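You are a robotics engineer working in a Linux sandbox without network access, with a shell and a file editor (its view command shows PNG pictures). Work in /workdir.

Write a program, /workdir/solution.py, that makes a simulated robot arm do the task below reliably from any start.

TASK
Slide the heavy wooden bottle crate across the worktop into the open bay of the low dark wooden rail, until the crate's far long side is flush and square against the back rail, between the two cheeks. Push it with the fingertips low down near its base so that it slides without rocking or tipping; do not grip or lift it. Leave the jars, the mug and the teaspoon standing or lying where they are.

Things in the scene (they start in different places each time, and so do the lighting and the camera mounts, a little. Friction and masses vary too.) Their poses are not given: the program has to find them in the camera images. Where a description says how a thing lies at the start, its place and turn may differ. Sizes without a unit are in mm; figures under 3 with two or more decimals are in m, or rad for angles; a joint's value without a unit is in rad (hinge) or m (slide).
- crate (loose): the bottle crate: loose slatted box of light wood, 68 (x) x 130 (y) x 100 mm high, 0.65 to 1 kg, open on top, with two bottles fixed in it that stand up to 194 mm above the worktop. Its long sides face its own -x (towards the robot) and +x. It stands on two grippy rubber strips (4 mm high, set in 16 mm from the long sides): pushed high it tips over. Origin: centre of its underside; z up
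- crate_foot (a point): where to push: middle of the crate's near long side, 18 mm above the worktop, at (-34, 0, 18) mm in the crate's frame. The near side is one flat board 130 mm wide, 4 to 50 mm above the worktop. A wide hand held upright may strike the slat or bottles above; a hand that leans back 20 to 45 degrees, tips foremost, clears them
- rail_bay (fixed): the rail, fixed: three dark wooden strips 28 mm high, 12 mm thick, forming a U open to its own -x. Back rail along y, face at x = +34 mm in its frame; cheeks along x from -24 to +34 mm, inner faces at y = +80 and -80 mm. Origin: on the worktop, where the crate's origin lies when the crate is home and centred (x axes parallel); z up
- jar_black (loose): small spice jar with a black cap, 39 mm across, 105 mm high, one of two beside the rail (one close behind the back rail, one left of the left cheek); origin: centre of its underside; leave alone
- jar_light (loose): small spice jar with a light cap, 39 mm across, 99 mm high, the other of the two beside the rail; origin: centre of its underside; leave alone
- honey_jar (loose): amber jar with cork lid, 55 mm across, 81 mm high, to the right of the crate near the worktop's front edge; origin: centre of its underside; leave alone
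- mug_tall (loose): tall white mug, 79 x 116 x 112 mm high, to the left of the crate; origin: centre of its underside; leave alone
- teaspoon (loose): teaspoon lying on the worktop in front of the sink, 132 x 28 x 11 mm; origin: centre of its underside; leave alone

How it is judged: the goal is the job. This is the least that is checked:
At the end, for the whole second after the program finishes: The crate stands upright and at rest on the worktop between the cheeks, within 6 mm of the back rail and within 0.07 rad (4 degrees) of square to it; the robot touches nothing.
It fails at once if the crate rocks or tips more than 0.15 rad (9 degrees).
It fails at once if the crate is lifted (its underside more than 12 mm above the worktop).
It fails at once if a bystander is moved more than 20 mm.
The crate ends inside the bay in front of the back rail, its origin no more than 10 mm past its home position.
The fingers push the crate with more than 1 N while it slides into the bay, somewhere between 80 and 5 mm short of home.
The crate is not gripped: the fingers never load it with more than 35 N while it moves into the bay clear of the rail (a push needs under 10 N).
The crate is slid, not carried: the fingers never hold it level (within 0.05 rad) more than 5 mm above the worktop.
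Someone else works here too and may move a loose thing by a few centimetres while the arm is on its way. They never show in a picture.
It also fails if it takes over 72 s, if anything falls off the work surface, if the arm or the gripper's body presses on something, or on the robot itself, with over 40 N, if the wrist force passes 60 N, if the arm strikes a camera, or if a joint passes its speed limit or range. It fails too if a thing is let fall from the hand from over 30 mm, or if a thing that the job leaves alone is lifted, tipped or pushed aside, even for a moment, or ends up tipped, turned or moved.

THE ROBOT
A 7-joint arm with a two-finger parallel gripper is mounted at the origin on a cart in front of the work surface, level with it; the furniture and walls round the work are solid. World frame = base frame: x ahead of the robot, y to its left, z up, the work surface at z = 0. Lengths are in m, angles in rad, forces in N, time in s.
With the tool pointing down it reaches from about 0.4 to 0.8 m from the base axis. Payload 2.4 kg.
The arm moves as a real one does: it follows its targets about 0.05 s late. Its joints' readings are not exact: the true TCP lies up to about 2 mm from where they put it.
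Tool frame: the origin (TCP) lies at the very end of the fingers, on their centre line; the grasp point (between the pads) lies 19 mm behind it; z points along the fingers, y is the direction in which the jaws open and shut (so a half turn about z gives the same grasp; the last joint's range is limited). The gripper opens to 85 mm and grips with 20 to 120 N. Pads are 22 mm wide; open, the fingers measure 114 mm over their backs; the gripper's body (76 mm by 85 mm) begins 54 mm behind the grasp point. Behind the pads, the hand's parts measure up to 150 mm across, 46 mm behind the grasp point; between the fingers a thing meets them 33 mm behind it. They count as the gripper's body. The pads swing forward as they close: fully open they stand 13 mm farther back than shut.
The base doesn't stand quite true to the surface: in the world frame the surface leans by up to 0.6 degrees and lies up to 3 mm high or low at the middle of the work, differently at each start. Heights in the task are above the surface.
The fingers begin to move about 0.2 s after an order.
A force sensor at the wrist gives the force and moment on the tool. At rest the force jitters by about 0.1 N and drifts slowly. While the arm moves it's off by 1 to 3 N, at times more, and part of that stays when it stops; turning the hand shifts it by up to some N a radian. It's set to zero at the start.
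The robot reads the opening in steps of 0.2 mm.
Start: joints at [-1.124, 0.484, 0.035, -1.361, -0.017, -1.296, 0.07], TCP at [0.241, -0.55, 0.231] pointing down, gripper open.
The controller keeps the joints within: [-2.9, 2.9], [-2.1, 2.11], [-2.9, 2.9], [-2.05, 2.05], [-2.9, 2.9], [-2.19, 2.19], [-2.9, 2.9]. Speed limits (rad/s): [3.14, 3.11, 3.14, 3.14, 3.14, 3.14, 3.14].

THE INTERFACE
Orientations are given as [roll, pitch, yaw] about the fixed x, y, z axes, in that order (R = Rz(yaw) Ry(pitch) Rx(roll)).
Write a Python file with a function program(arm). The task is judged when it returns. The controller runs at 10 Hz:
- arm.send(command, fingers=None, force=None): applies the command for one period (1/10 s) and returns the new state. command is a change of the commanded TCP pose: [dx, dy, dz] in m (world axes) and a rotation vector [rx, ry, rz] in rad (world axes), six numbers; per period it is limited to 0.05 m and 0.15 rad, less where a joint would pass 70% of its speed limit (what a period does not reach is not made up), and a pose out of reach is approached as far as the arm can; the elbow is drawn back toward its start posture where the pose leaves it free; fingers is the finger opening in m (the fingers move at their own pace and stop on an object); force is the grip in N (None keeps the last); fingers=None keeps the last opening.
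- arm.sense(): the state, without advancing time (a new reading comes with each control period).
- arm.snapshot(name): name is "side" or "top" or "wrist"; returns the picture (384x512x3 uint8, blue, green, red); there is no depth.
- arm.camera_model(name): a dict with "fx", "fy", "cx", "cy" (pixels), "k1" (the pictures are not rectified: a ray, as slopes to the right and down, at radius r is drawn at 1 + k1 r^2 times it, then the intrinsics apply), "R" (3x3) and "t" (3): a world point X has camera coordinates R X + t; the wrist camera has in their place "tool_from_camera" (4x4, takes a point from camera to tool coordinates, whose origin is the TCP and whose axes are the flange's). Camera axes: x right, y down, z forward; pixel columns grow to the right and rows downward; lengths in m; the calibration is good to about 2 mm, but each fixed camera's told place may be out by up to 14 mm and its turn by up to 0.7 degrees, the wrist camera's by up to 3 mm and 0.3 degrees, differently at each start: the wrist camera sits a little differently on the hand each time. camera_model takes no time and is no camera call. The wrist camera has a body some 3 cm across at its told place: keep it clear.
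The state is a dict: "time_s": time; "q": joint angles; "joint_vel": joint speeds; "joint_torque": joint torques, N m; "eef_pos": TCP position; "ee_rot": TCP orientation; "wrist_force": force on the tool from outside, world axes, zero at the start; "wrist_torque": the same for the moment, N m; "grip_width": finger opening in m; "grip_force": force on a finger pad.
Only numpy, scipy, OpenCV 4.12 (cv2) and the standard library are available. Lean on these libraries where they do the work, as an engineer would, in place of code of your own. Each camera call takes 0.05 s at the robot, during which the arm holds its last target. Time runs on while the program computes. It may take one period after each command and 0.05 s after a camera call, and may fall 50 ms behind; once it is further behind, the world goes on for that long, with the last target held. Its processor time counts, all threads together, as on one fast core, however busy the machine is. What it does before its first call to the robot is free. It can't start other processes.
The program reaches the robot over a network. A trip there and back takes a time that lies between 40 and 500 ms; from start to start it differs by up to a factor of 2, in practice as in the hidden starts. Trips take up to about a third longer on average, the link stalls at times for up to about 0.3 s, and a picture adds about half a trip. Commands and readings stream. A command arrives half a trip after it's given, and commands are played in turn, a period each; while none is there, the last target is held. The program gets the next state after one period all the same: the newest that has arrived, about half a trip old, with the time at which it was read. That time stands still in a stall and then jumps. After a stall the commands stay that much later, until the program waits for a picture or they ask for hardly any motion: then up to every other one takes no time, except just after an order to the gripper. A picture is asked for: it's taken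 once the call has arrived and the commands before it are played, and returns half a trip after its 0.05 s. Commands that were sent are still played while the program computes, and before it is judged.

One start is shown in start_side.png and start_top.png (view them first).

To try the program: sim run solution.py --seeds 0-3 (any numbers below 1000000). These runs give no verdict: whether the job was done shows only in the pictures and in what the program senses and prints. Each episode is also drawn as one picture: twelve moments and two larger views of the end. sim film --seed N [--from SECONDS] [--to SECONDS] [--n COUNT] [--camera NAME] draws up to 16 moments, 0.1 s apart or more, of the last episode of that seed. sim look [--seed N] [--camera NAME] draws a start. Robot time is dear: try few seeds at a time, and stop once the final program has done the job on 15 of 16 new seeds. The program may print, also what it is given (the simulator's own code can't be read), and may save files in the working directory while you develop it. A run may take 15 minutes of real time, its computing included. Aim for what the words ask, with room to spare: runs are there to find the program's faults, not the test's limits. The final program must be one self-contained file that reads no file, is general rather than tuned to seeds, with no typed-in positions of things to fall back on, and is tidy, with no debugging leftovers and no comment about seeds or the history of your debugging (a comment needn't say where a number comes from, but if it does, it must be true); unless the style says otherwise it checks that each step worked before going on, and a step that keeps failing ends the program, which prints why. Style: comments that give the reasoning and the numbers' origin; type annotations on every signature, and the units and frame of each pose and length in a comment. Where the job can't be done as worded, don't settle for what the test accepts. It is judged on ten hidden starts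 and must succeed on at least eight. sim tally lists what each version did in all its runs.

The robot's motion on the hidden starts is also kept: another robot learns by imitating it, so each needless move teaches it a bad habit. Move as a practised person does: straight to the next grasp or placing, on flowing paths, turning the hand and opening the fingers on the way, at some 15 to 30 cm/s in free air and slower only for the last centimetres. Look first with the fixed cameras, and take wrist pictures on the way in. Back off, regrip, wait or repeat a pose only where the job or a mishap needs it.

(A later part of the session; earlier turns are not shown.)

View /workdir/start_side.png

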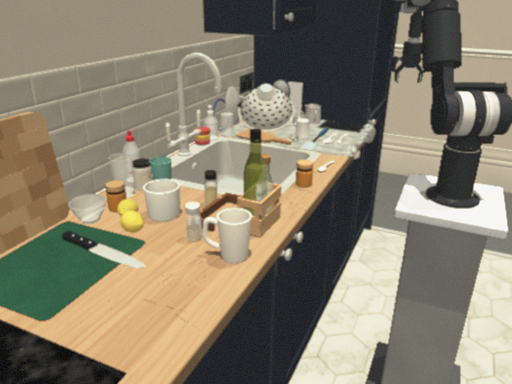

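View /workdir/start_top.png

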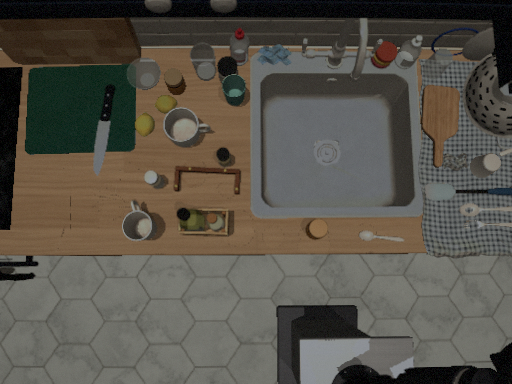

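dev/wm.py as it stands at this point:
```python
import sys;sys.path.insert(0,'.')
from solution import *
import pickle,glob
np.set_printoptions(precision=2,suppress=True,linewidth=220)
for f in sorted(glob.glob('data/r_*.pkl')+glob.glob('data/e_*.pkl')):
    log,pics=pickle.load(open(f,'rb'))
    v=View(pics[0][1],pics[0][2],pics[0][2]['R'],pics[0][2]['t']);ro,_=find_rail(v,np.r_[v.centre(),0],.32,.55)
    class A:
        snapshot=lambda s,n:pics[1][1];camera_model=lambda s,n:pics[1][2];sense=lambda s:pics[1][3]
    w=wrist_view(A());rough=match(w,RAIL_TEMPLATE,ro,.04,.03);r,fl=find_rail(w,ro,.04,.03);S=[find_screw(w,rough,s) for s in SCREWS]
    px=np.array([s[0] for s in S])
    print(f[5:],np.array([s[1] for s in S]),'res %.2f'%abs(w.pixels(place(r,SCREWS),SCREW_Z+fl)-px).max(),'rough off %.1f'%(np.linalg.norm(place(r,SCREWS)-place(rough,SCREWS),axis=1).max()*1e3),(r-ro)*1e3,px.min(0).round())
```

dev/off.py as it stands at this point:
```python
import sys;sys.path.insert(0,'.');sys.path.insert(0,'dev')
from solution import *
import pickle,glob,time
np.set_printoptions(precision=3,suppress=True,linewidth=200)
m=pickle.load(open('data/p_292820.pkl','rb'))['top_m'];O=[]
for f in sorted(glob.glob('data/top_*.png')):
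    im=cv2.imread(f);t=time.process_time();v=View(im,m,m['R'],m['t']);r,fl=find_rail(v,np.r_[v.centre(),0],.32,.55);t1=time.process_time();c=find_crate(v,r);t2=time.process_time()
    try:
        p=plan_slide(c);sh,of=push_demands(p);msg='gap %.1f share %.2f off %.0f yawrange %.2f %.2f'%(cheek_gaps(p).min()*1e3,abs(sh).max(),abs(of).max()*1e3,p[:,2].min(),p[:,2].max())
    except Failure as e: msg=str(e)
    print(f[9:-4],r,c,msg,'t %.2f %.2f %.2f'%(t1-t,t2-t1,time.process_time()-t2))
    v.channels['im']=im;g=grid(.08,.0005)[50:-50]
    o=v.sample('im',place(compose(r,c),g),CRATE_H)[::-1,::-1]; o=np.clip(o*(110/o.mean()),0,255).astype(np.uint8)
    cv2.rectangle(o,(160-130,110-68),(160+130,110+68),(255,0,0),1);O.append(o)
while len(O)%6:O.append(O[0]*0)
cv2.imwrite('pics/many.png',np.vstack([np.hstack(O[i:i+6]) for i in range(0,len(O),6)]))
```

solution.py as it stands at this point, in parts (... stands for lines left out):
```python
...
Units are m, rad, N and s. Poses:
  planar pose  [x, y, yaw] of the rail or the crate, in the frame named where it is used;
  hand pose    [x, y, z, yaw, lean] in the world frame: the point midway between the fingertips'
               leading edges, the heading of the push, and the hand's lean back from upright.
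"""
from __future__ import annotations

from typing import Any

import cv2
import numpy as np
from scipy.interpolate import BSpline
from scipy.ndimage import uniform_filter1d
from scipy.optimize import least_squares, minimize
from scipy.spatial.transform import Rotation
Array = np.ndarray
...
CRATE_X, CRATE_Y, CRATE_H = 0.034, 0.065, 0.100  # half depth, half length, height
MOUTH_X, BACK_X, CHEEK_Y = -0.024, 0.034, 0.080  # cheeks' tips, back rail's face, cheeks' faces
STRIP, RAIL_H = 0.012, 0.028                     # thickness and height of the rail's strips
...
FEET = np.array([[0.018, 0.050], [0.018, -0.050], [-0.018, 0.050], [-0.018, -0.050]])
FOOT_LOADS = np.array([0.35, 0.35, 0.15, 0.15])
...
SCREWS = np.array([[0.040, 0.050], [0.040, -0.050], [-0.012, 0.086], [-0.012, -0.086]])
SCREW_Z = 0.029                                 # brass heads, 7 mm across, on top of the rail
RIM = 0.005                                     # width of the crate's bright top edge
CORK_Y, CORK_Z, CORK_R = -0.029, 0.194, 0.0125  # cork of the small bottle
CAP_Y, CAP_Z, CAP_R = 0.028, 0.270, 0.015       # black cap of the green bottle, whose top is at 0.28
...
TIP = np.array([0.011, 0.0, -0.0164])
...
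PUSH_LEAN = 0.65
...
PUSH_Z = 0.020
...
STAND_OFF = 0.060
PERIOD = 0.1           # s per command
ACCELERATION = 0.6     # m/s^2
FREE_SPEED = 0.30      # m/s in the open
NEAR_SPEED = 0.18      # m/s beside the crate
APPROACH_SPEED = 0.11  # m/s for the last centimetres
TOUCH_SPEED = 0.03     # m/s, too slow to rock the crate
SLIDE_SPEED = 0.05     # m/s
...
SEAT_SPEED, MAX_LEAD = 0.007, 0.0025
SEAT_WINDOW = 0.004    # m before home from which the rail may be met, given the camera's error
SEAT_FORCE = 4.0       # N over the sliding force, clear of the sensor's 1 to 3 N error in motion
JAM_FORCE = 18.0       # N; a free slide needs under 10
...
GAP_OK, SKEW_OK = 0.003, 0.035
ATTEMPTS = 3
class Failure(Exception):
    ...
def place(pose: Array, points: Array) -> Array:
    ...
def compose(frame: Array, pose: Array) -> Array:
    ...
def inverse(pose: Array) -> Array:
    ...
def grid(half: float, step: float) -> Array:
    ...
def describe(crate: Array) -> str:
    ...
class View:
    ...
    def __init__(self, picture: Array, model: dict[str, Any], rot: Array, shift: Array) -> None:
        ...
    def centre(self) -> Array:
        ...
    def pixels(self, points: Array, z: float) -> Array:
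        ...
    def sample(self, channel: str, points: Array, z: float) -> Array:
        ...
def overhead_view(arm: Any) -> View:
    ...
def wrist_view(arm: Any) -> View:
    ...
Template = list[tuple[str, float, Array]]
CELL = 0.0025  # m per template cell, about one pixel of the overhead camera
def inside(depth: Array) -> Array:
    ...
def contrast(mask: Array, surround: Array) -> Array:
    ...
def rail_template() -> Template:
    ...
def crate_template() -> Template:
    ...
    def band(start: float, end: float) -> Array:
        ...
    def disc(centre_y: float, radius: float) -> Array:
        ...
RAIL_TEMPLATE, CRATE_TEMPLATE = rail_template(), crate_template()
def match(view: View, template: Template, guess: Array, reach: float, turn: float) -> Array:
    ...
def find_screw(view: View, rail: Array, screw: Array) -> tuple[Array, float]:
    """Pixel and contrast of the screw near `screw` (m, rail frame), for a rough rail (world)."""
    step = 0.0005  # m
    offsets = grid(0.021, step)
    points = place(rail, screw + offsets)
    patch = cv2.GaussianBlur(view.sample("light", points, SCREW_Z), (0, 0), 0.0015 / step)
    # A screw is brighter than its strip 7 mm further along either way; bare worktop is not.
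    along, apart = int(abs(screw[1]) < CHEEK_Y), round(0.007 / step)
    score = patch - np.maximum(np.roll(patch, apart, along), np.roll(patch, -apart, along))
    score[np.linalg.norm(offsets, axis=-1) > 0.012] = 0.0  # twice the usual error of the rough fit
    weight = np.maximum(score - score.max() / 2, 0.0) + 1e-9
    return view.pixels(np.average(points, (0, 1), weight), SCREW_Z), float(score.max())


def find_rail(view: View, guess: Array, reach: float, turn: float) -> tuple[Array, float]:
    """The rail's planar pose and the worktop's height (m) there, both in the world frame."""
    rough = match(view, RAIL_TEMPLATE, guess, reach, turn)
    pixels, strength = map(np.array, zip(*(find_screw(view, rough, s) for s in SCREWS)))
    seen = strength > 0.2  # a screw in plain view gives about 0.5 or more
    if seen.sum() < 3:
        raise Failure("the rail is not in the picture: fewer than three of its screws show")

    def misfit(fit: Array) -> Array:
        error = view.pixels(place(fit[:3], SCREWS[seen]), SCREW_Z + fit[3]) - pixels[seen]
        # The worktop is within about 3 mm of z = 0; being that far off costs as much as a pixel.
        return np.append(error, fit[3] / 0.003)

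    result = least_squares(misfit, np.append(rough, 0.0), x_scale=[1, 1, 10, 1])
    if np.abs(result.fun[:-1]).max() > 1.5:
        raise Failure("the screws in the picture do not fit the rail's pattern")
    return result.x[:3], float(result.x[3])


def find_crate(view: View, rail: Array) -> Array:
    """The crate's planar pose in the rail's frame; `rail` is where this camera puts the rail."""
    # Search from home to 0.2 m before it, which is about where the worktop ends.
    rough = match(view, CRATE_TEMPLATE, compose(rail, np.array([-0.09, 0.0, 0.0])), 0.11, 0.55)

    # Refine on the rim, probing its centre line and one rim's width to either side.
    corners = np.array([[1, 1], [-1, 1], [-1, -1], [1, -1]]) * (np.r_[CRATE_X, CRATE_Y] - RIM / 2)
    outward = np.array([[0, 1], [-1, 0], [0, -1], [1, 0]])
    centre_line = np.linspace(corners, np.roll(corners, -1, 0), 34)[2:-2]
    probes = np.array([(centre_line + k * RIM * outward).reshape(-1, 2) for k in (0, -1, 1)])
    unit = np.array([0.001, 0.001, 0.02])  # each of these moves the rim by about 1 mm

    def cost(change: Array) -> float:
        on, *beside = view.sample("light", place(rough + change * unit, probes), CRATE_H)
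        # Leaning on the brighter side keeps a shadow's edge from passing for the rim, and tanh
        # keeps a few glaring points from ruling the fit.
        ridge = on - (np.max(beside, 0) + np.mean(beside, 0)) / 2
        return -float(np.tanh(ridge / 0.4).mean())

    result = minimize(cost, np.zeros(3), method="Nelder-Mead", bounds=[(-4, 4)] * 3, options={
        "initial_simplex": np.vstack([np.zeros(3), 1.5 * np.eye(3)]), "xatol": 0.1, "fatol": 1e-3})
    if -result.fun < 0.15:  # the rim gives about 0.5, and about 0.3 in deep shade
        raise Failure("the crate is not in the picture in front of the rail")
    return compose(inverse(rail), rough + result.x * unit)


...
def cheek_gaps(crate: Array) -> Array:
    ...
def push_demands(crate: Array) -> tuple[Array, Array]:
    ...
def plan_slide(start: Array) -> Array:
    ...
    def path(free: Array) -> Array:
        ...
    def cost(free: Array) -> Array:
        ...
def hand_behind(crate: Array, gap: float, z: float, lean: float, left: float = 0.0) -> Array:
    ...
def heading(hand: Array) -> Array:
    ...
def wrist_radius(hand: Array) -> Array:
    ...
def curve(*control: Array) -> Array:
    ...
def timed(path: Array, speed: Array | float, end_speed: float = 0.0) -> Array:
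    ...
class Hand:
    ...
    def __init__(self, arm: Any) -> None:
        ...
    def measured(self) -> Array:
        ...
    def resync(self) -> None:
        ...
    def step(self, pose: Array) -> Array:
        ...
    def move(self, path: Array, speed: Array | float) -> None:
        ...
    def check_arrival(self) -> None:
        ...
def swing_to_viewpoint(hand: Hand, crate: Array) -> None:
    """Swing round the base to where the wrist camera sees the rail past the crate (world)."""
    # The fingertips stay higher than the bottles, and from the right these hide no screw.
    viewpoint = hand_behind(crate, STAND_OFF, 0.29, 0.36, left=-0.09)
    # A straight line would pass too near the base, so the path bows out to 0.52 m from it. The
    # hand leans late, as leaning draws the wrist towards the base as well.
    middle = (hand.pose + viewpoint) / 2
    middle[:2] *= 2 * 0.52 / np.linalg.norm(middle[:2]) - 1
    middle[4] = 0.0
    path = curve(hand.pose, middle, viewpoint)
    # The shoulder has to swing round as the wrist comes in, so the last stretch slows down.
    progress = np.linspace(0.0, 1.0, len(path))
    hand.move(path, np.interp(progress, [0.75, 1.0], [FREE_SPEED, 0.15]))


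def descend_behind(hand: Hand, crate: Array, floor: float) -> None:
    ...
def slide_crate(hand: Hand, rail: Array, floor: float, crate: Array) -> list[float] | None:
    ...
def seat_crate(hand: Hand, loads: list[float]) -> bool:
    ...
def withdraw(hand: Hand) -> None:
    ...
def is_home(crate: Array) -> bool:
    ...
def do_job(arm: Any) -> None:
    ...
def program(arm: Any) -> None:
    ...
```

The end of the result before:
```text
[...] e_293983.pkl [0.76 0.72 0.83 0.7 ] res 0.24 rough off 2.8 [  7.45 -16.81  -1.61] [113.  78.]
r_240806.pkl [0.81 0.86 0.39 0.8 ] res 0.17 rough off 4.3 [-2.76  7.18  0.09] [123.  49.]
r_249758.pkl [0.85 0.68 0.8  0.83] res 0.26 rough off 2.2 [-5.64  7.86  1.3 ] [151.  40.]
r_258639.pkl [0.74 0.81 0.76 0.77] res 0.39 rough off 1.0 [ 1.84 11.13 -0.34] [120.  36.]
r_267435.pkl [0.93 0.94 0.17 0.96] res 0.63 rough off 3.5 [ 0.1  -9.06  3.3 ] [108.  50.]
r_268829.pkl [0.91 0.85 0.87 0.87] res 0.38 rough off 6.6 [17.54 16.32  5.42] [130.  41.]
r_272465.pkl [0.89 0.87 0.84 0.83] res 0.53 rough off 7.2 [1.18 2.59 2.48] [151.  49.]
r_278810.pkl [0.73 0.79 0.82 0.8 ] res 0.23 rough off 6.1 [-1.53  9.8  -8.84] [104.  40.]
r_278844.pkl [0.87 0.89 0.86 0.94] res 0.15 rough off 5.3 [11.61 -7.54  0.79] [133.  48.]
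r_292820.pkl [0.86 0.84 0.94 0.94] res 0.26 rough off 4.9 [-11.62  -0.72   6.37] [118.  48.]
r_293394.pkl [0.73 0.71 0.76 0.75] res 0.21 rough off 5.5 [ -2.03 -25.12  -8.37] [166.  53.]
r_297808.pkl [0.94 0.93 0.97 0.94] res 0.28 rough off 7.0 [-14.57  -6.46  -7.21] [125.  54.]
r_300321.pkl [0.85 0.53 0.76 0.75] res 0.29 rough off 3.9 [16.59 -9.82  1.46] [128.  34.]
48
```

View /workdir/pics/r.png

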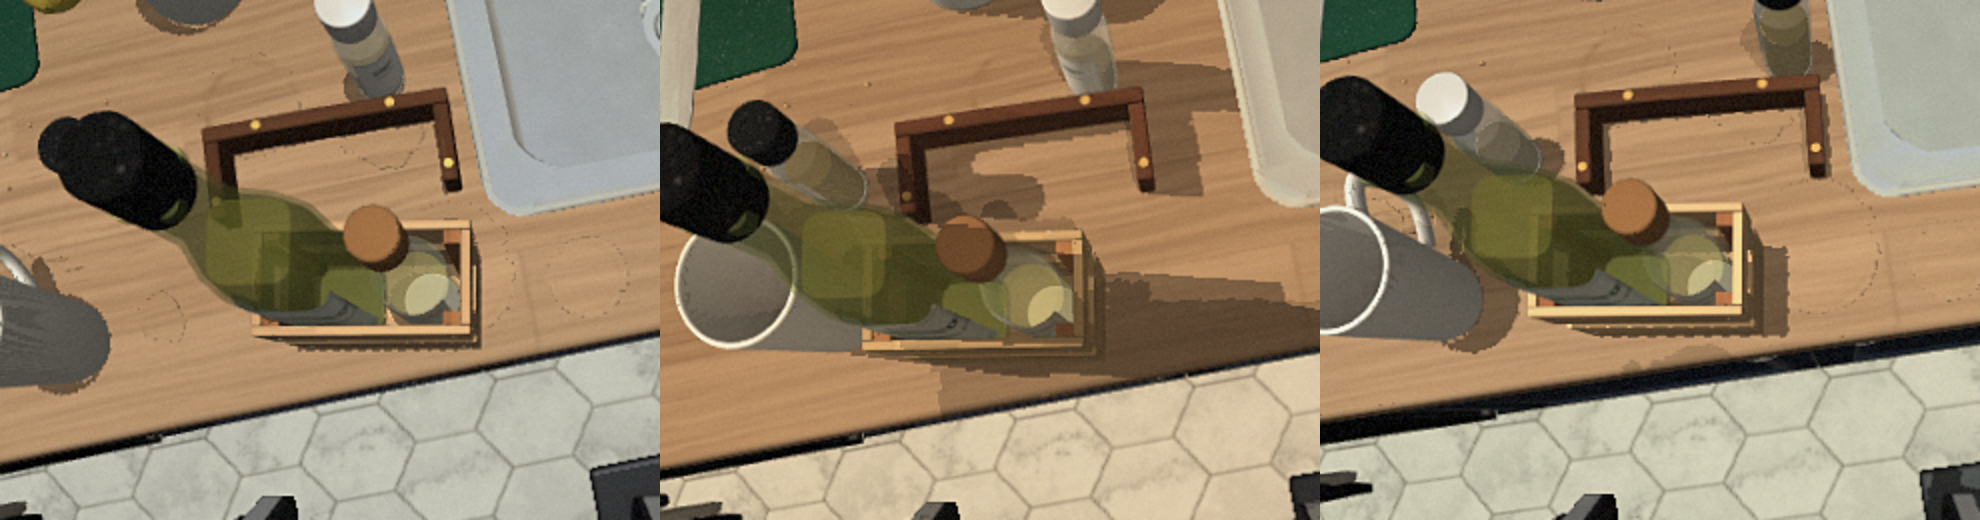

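```bash
cd /workdir; python3 - <<'E'
s=open('solution.py').read()
a=s.index("    seen = strength > 0.2");b=s.index("def find_crate")
s=s[:a]+'''    seen = np.flatnonzero(strength > 0.2)  # a screw in plain view gives about 0.5 or more

    def misfit(fit: Array, used: list[int]) -> Array:
        error = view.pixels(place(fit[:3], SCREWS[used]), SCREW_Z + fit[3]) - pixels[used]
        # The worktop is within about 3 mm of z = 0; being that far off costs as much as a pixel.
        return np.append(error, fit[3] / 0.003)

    # The green bottle may cover a screw or two, so take the largest set that fits the pattern.
    for count in range(len(seen), 1, -1):
        fits = [least_squares(misfit, np.append(rough, 0.0), x_scale=[1, 1, 10, 1], args=(list(used),))
                for used in combinations(seen, count)]
        best = min(fits, key=lambda fit: fit.cost)
        if np.abs(best.fun[:-1]).max() < 1.2:  # pixels; a true fit leaves about 0.5
            return best.x[:3], float(best.x[3])
    raise Failure("the rail is not in the picture: no screws fit its pattern")


'''+s[b:]
s=s.replace("from typing import Any","from itertools import combinations\nfrom typing import Any")
s=s.replace("""        fits = [least_squares(misfit, np.append(rough, 0.0), x_scale=[1, 1, 10, 1], args=(list(used),))
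""","""        fits = [least_squares(misfit, np.append(rough, 0.0), x_scale="jac", args=(list(used),))
""")
s=s.replace("""    score[np.linalg.norm(offsets, axis=-1) > 0.012] = 0.0  # twice the usual error of the rough fit""","""    score[np.linalg.norm(offsets, axis=-1) > 0.012] = 0.0  # the rough pose is good to about 7 mm""")
s=s.replace("# The fingertips stay higher than the bottles, and from the right these hide no screw.","# The fingertips stay higher than the bottles, and from the right these hide little of the rail.")
open('solution.py','w').write(s)
E
python3 dev/wm.py; OMP_NUM_THREADS=1 python3 dev/off.py | head -4;  sim run solution.py --seeds 1000-1007
```

```text
e_292820.pkl [0.89 0.9  0.98 1.04] res 0.37 rough off 3.9 [-12.14  -1.62   7.09] [110.  85.]
e_293983.pkl [0.76 0.72 0.83 0.7 ] res 0.24 rough off 2.8 [  7.45 -16.81  -1.61] [113.  78.]
r_240806.pkl [0.81 0.86 0.39 0.8 ] res 0.17 rough off 4.3 [-2.76  7.18  0.09] [123.  49.]
r_249758.pkl [0.85 0.68 0.8  0.83] res 0.26 rough off 2.2 [-5.64  7.86  1.3 ] [151.  40.]
r_258639.pkl [0.74 0.81 0.76 0.77] res 0.39 rough off 1.0 [ 1.84 11.13 -0.34] [120.  36.]
r_267435.pkl [0.93 0.94 0.17 0.96] res 0.63 rough off 3.5 [ 0.1  -9.06  3.3 ] [108.  50.]
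r_268829.pkl [0.91 0.85 0.87 0.87] res 0.38 rough off 6.6 [17.54 16.32  5.42] [130.  41.]
r_272465.pkl [0.89 0.87 0.84 0.83] res 0.53 rough off 7.2 [1.18 2.59 2.48] [151.  49.]
r_278810.pkl [0.73 0.79 0.82 0.8 ] res 0.23 rough off 6.1 [-1.53  9.8  -8.84] [104.  40.]
r_278844.pkl [0.87 0.89 0.86 0.94] res 0.15 rough off 5.3 [11.61 -7.54  0.79] [133.  48.]
r_292820.pkl [0.86 0.84 0.94 0.94] res 0.26 rough off 4.9 [-11.62  -0.72   6.37] [118.  48.]
r_293394.pkl [0.73 0.71 0.76 0.75] res 0.21 rough off 5.5 [ -2.03 -25.12  -8.37] [166.  53.]
r_297808.pkl [0.94 0.93 0.97 0.94] res 0.28 rough off 7.0 [-14.57  -6.46  -7.21] [125.  54.]
r_300321.pkl [0.85 0.53 0.76 0.75] res 0.29 rough off 3.9 [16.59 -9.82  1.46] [128.  34.]
10 [ 0.606  0.43  -0.018] [-0.108 -0.023  0.125] gap 12.0 share 0.38 off 16 yawrange 0.00 0.13 t 0.27 0.14 0.06
11 [ 0.568  0.427 -0.105] [-0.119  0.027 -0.151] gap 12.5 share 0.31 off 13 yawrange -0.15 0.00 t 0.23 0.14 0.05
12 [ 0.565  0.42  -0.079] [-0.1   -0.027 -0.145] gap 6.9 share 0.70 off 31 yawrange -0.14 0.01 t 0.22 0.14 0.05
13 [0.622 0.413 0.022] [-0.125  0.028 -0.209] gap 12.6 share 0.23 off 9 yawrange -0.21 0.00 t 0.20 0.13 0.05
seed 1000: ran (14.44 s, 0.12 s of it while the program computed)
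  peaks (forces smoothed over 0.04 s; joint_speed as a share of its limit): {'wrist_N': 18.99, 'joint_speed': 0.32}
  printed:
    start: crate 110.5 mm short of home, -18.8 mm to the left, turned +4.7 deg
    before the push: crate 110.2 mm short of home, -18.5 mm to the left, turned +4.7 deg
    after the push: crate 0.6 mm short of home, -1.0 mm to the left, turned +0.3 deg
    done: the crate is home
seed 1001: ran (15.02 s, 0.06 s of it while the program computed)
  peaks (forces smoothed over 0.04 s; joint_speed as a share of its limit): {'wrist_N': 19.29, 'joint_speed': 0.45}
  printed:
    start: crate 120.1 mm short of home, -23.9 mm to the left, turned -2.0 deg
    before the push: crate 120.1 mm short of home, -24.0 mm to the left, turned -2.1 deg
    after the push: crate -0.4 mm short of home, -2.0 mm to the left, turned +0.2 deg
    done: the crate is home
seed 1002: ran (14.65 s, 0.12 s of it while the program computed)
  peaks (forces smoothed over 0.04 s; joint_speed as a share of its limit): {'wrist_N': 17.0, 'joint_speed': 0.29}
  printed:
    start: crate 115.3 mm short of home, +5.1 mm to the left, turned -8.7 deg
    before the push: crate 115.4 mm short of home, +5.0 mm to the left, turned -8.9 deg
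    after the push: crate -0.1 mm short of home, -1.0 mm to the left, turned +0.3 deg
    done: the crate is home
seed 1003: ran (14.98 s, 0.06 s of it while the program computed)
  peaks (forces smoothed over 0.04 s; joint_speed as a share of its limit): {'wrist_N': 25.43, 'joint_speed': 0.57}
  printed:
    start: crate 102.6 mm short of home, +13.6 mm to the left, turned +1.4 deg
    before the push: crate 102.8 mm short of home, +13.6 mm to the left, turned +1.8 deg
    after the push: crate 0.1 mm short of home, -0.8 mm to the left, turned -0.4 deg
    done: the crate is home
seed 1004: ran (15.25 s, 0.11 s of it while the program computed)
  peaks (forces smoothed over 0.04 s; joint_speed as a share of its limit): {'wrist_N': 22.82, 'joint_speed': 0.33}
  printed:
    start: crate 106.2 mm short of home, +20.7 mm to the left, turned +2.1 deg
    before the push: crate 106.3 mm short of home, +20.8 mm to the left, turned +2.0 deg
    after the push: crate -0.2 mm short of home, +0.1 mm to the left, turned -0.8 deg
    done: the crate is home
seed 1005: ran (14.03 s, 0.07 s of it while the program computed)
  peaks (forces smoothed over 0.04 s; joint_speed as a share of its limit): {'wrist_N': 19.23, 'joint_speed': 0.32}
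  printed:
    start: crate 99.1 mm short of home, +29.2 mm to the left, turned -0.6 deg
    before the push: crate 99.0 mm short of home, +29.5 mm to the left, turned -0.5 deg
    after the push: crate 0.1 mm short of home, -0.2 mm to the left, turned +0.3 deg
    done: the crate is home
seed 1006: ran (14.12 s, 0.06 s of it while the program computed)
  peaks (forces smoothed over 0.04 s; joint_speed as a share of its limit): {'wrist_N': 24.57, 'joint_speed': 0.3}
  printed:
    start: crate 102.2 mm short of home, -10.5 mm to the left, turned -4.1 deg
    before the push: crate 102.1 mm short of home, -10.3 mm to the left, turned -4.0 deg
    after the push: crate 1.2 mm short of home, -1.4 mm to the left, turned +0.5 deg
    done: the crate is home
seed 1007: ran (14.4 s, 0.13 s of it while the program computed)
  peaks (forces smoothed over 0.04 s; joint_speed as a share of its limit): {'wrist_N': 21.08, 'joint_speed': 0.17}
  printed:
    start: crate 107.4 mm short of home, +25.2 mm to the left, turned -6.9 deg
    before the push: crate 107.5 mm short of home, +25.2 mm to the left, turned -7.0 deg
    after the push: crate 0.4 mm short of home, -1.2 mm to the left, turned +0.6 deg
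    done: the crate is home
seed 1000 drawn, picture: /workdir/pics/film_30_1000.png
seed 1001 drawn, picture: /workdir/pics/film_30_1001.png
seed 1002 drawn, picture: /workdir/pics/film_30_1002.png
seed 1003 drawn, picture: /workdir/pics/film_30_1003.png
seed 1004 drawn, picture: /workdir/pics/film_30_1004.png
seed 1005 drawn, picture: /workdir/pics/film_30_1005.png
seed 1006 drawn, picture: /workdir/pics/film_30_1006.png
seed 1007 drawn, picture: /workdir/pics/film_30_1007.png
8 run
```

```bash
cd /workdir; sim run solution.py --seeds 1008-1015 | grep -v drawn; python3 - <<'E'
import cv2,glob,numpy as np
O=[];D=[]
for s in range(1000,1016):
    f=cv2.imread(glob.glob(f'/workdir/pics/film_*_{s}.png')[0])
    e=cv2.resize(f[845:985,720:1040],None,fx=1.5,fy=1.5,interpolation=cv2.INTER_CUBIC)
    a,b=[cv2.cvtColor(x,cv2.COLOR_BGR2GRAY) for x in(f[70:170,80:240],f[520:620,980:1140])]
    d=cv2.resize(np.clip(np.dstack([a,a,b])*1.6,0,255).astype(np.uint8),(480,300),interpolation=cv2.INTER_CUBIC)
    cv2.putText(e,str(s),(4,16),0,.6,(0,255,255));O.append(np.vstack([e,d]))
cv2.imwrite('/workdir/pics/many.png',np.vstack([np.hstack(O[i:i+4]) for i in range(0,16,4)]))
E
```

View /workdir/pics/many.png

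```text
seed 1008: ran (14.32 s, 0.15 s of it while the program computed)
  peaks (forces smoothed over 0.04 s; joint_speed as a share of its limit): {'wrist_N': 31.95, 'joint_speed': 0.18}
  printed:
    start: crate 96.5 mm short of home, +21.0 mm to the left, turned -11.4 deg
    before the push: crate 96.4 mm short of home, +21.4 mm to the left, turned -11.0 deg
    after the push: crate 0.9 mm short of home, -0.4 mm to the left, turned +0.4 deg
    done: the crate is home
seed 1009: ran (15.53 s)
  peaks (forces smoothed over 0.04 s; joint_speed as a share of its limit): {'wrist_N': 22.72, 'joint_speed': 0.33}
  printed:
    start: crate 100.2 mm short of home, +7.1 mm to the left, turned +0.1 deg
    before the push: crate 100.2 mm short of home, +6.3 mm to the left, turned -0.3 deg
    after the push: crate -0.2 mm short of home, -0.1 mm to the left, turned -0.4 deg
    done: the crate is home
seed 1010: ran (14.07 s, 0.08 s of it while the program computed)
  peaks (forces smoothed over 0.04 s; joint_speed as a share of its limit): {'wrist_N': 32.35, 'joint_speed': 0.57}
  printed:
    start: crate 99.8 mm short of home, +16.5 mm to the left, turned +2.3 deg
    before the push: crate 99.9 mm short of home, +16.5 mm to the left, turned +2.3 deg
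    after the push: crate -0.0 mm short of home, -0.6 mm to the left, turned -0.3 deg
    done: the crate is home
seed 1011: ran (14.7 s, 0.07 s of it while the program computed)
  peaks (forces smoothed over 0.04 s; joint_speed as a share of its limit): {'wrist_N': 17.01, 'joint_speed': 0.55}
  printed:
    start: crate 123.4 mm short of home, -6.5 mm to the left, turned +11.2 deg
    before the push: crate 123.2 mm short of home, -6.5 mm to the left, turned +10.9 deg
    after the push: crate 0.9 mm short of home, -1.0 mm to the left, turned -0.3 deg
    done: the crate is home
seed 1012: ran (14.86 s, 0.17 s of it while the program computed)
  peaks (forces smoothed over 0.04 s; joint_speed as a share of its limit): {'wrist_N': 23.49, 'joint_speed': 0.47}
  printed:
    start: crate 110.9 mm short of home, +12.5 mm to the left, turned -8.9 deg
    before the push: crate 110.9 mm short of home, +12.5 mm to the left, turned -9.0 deg
    after the push: crate -0.2 mm short of home, -0.8 mm to the left, turned -0.3 deg
    done: the crate is home
seed 1013: ran (14.57 s, 0.2 s of it while the program computed)
  peaks (forces smoothed over 0.04 s; joint_speed as a share of its limit): {'wrist_N': 12.84, 'joint_speed': 0.33}
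  printed:
    start: crate 119.5 mm short of home, -4.5 mm to the left, turned -7.5 deg
    before the push: crate 119.6 mm short of home, -4.5 mm to the left, turned -7.5 deg
    after the push: crate -0.4 mm short of home, -1.6 mm to the left, turned -0.2 deg
    done: the crate is home
seed 1014: ran (15.55 s, 0.26 s of it while the program computed)
  peaks (forces smoothed over 0.04 s; joint_speed as a share of its limit): {'wrist_N': 25.08, 'joint_speed': 0.47}
  printed:
    start: crate 116.6 mm short of home, +28.6 mm to the left, turned +3.2 deg
    before the push: crate 116.7 mm short of home, +29.1 mm to the left, turned +3.7 deg
    after the push: crate 0.6 mm short of home, -0.7 mm to the left, turned -0.2 deg
    done: the crate is home
seed 1015: ran (14.9 s, 0.07 s of it while the program computed)
  peaks (forces smoothed over 0.04 s; joint_speed as a share of its limit): {'wrist_N': 26.96, 'joint_speed': 0.43}
  printed:
    start: crate 124.6 mm short of home, -21.8 mm to the left, turned +4.4 deg
    before the push: crate 124.6 mm short of home, -21.8 mm to the left, turned +4.6 deg
    after the push: crate 0.7 mm short of home, -1.0 mm to the left, turned +1.0 deg
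    done: the crate is home
8 run
```

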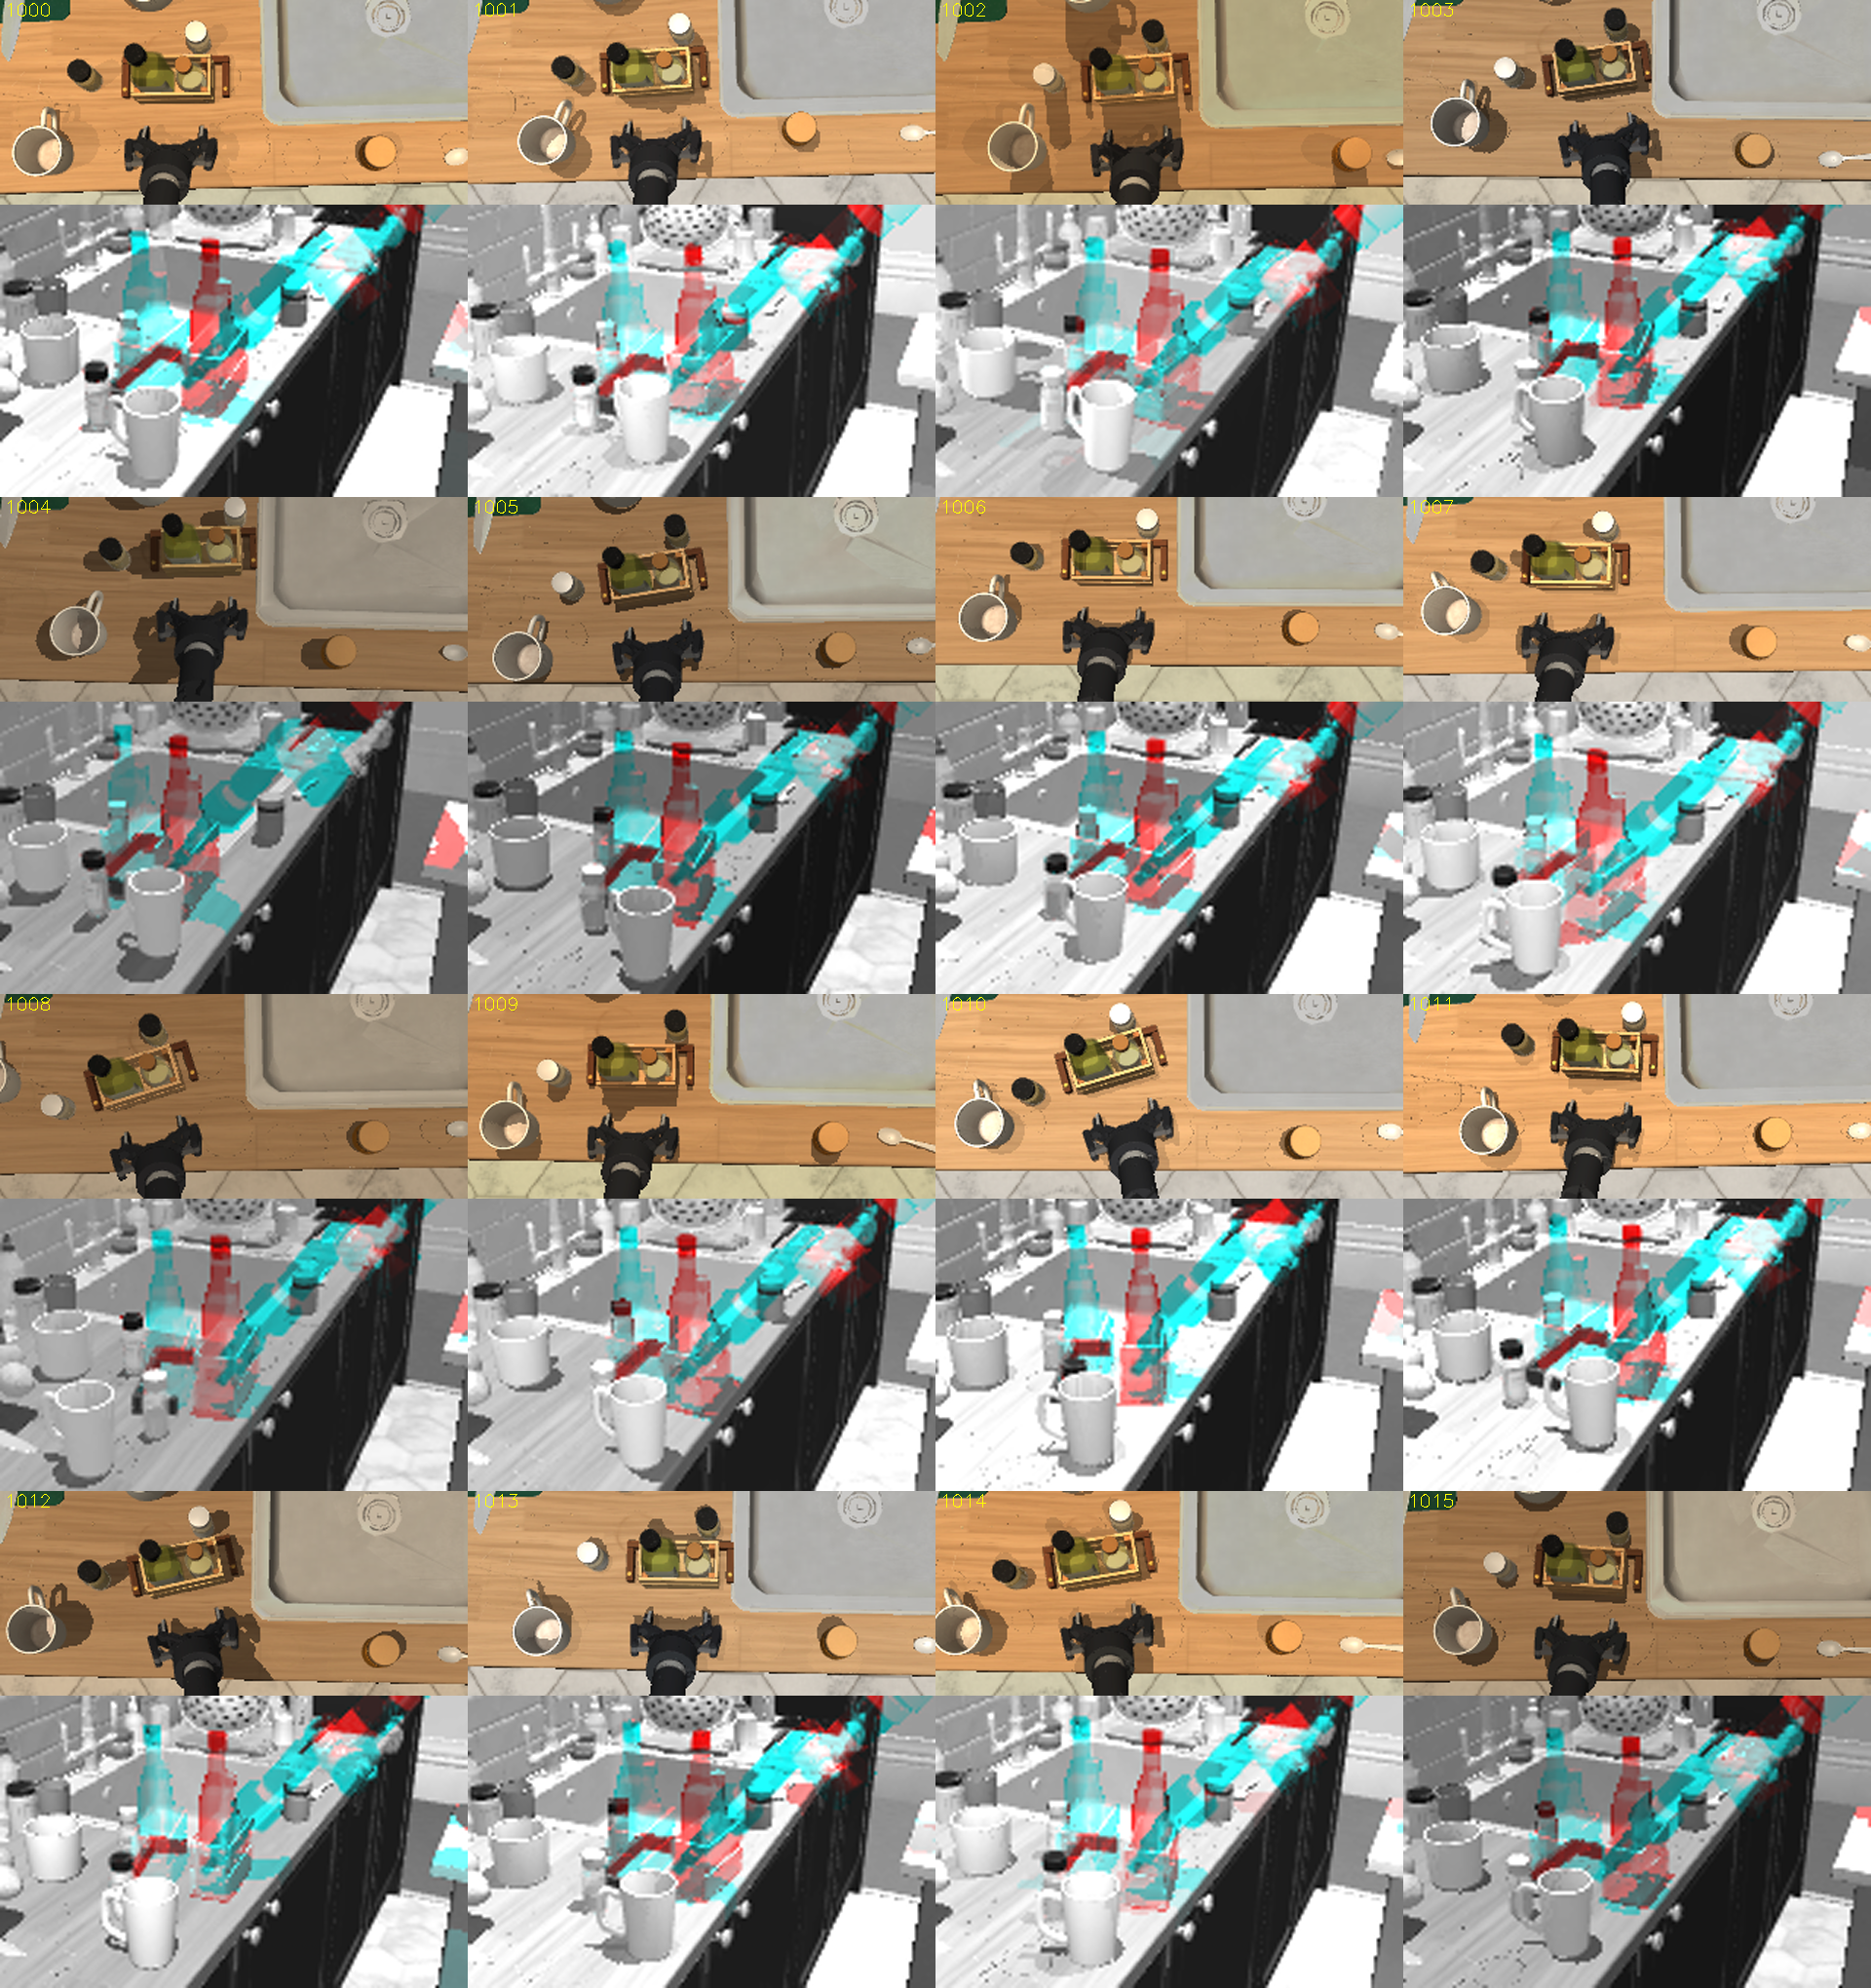

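```bash
cd /workdir; sim tally; grep -nE "seed|pickle|open\(" solution.py; wc -l solution.py
```

```text
version 1, dev/probe.py: 4 runs, on seeds 0-3; peak wrist force 0 N, highest fall 0 mm, largest shift of a thing to be left alone 0 mm
version 2, dev/explore.py: 2 runs, on seeds 0-1; peak wrist force 1 N, highest fall 0 mm, largest shift of a thing to be left alone 0 mm
version 3, dev/run.py: 2 runs, on seeds 0,12; peak wrist force 34 N, highest fall 0 mm, largest shift of a thing to be left alone 0 mm
version 4, dev/run.py: 6 runs, on seeds 2-3,17,20,22-23; peak wrist force 26 N, highest fall 0 mm, largest shift of a thing to be left alone 0 mm
version 5, dev/run.py: 6 runs, on seeds 12,20,32,40-42; peak wrist force 29 N, highest fall 0 mm, largest shift of a thing to be left alone 0 mm
version 6, dev/stress.py: 2 runs, on seeds 32,64; peak wrist force 23 N, highest fall 0 mm, largest shift of a thing to be left alone 0 mm
version 7, solution.py as it stands: 16 runs, on seeds 1000-1015; peak wrist force 32 N, highest fall 0 mm, largest shift of a thing to be left alone 1 mm
588 solution.py
```

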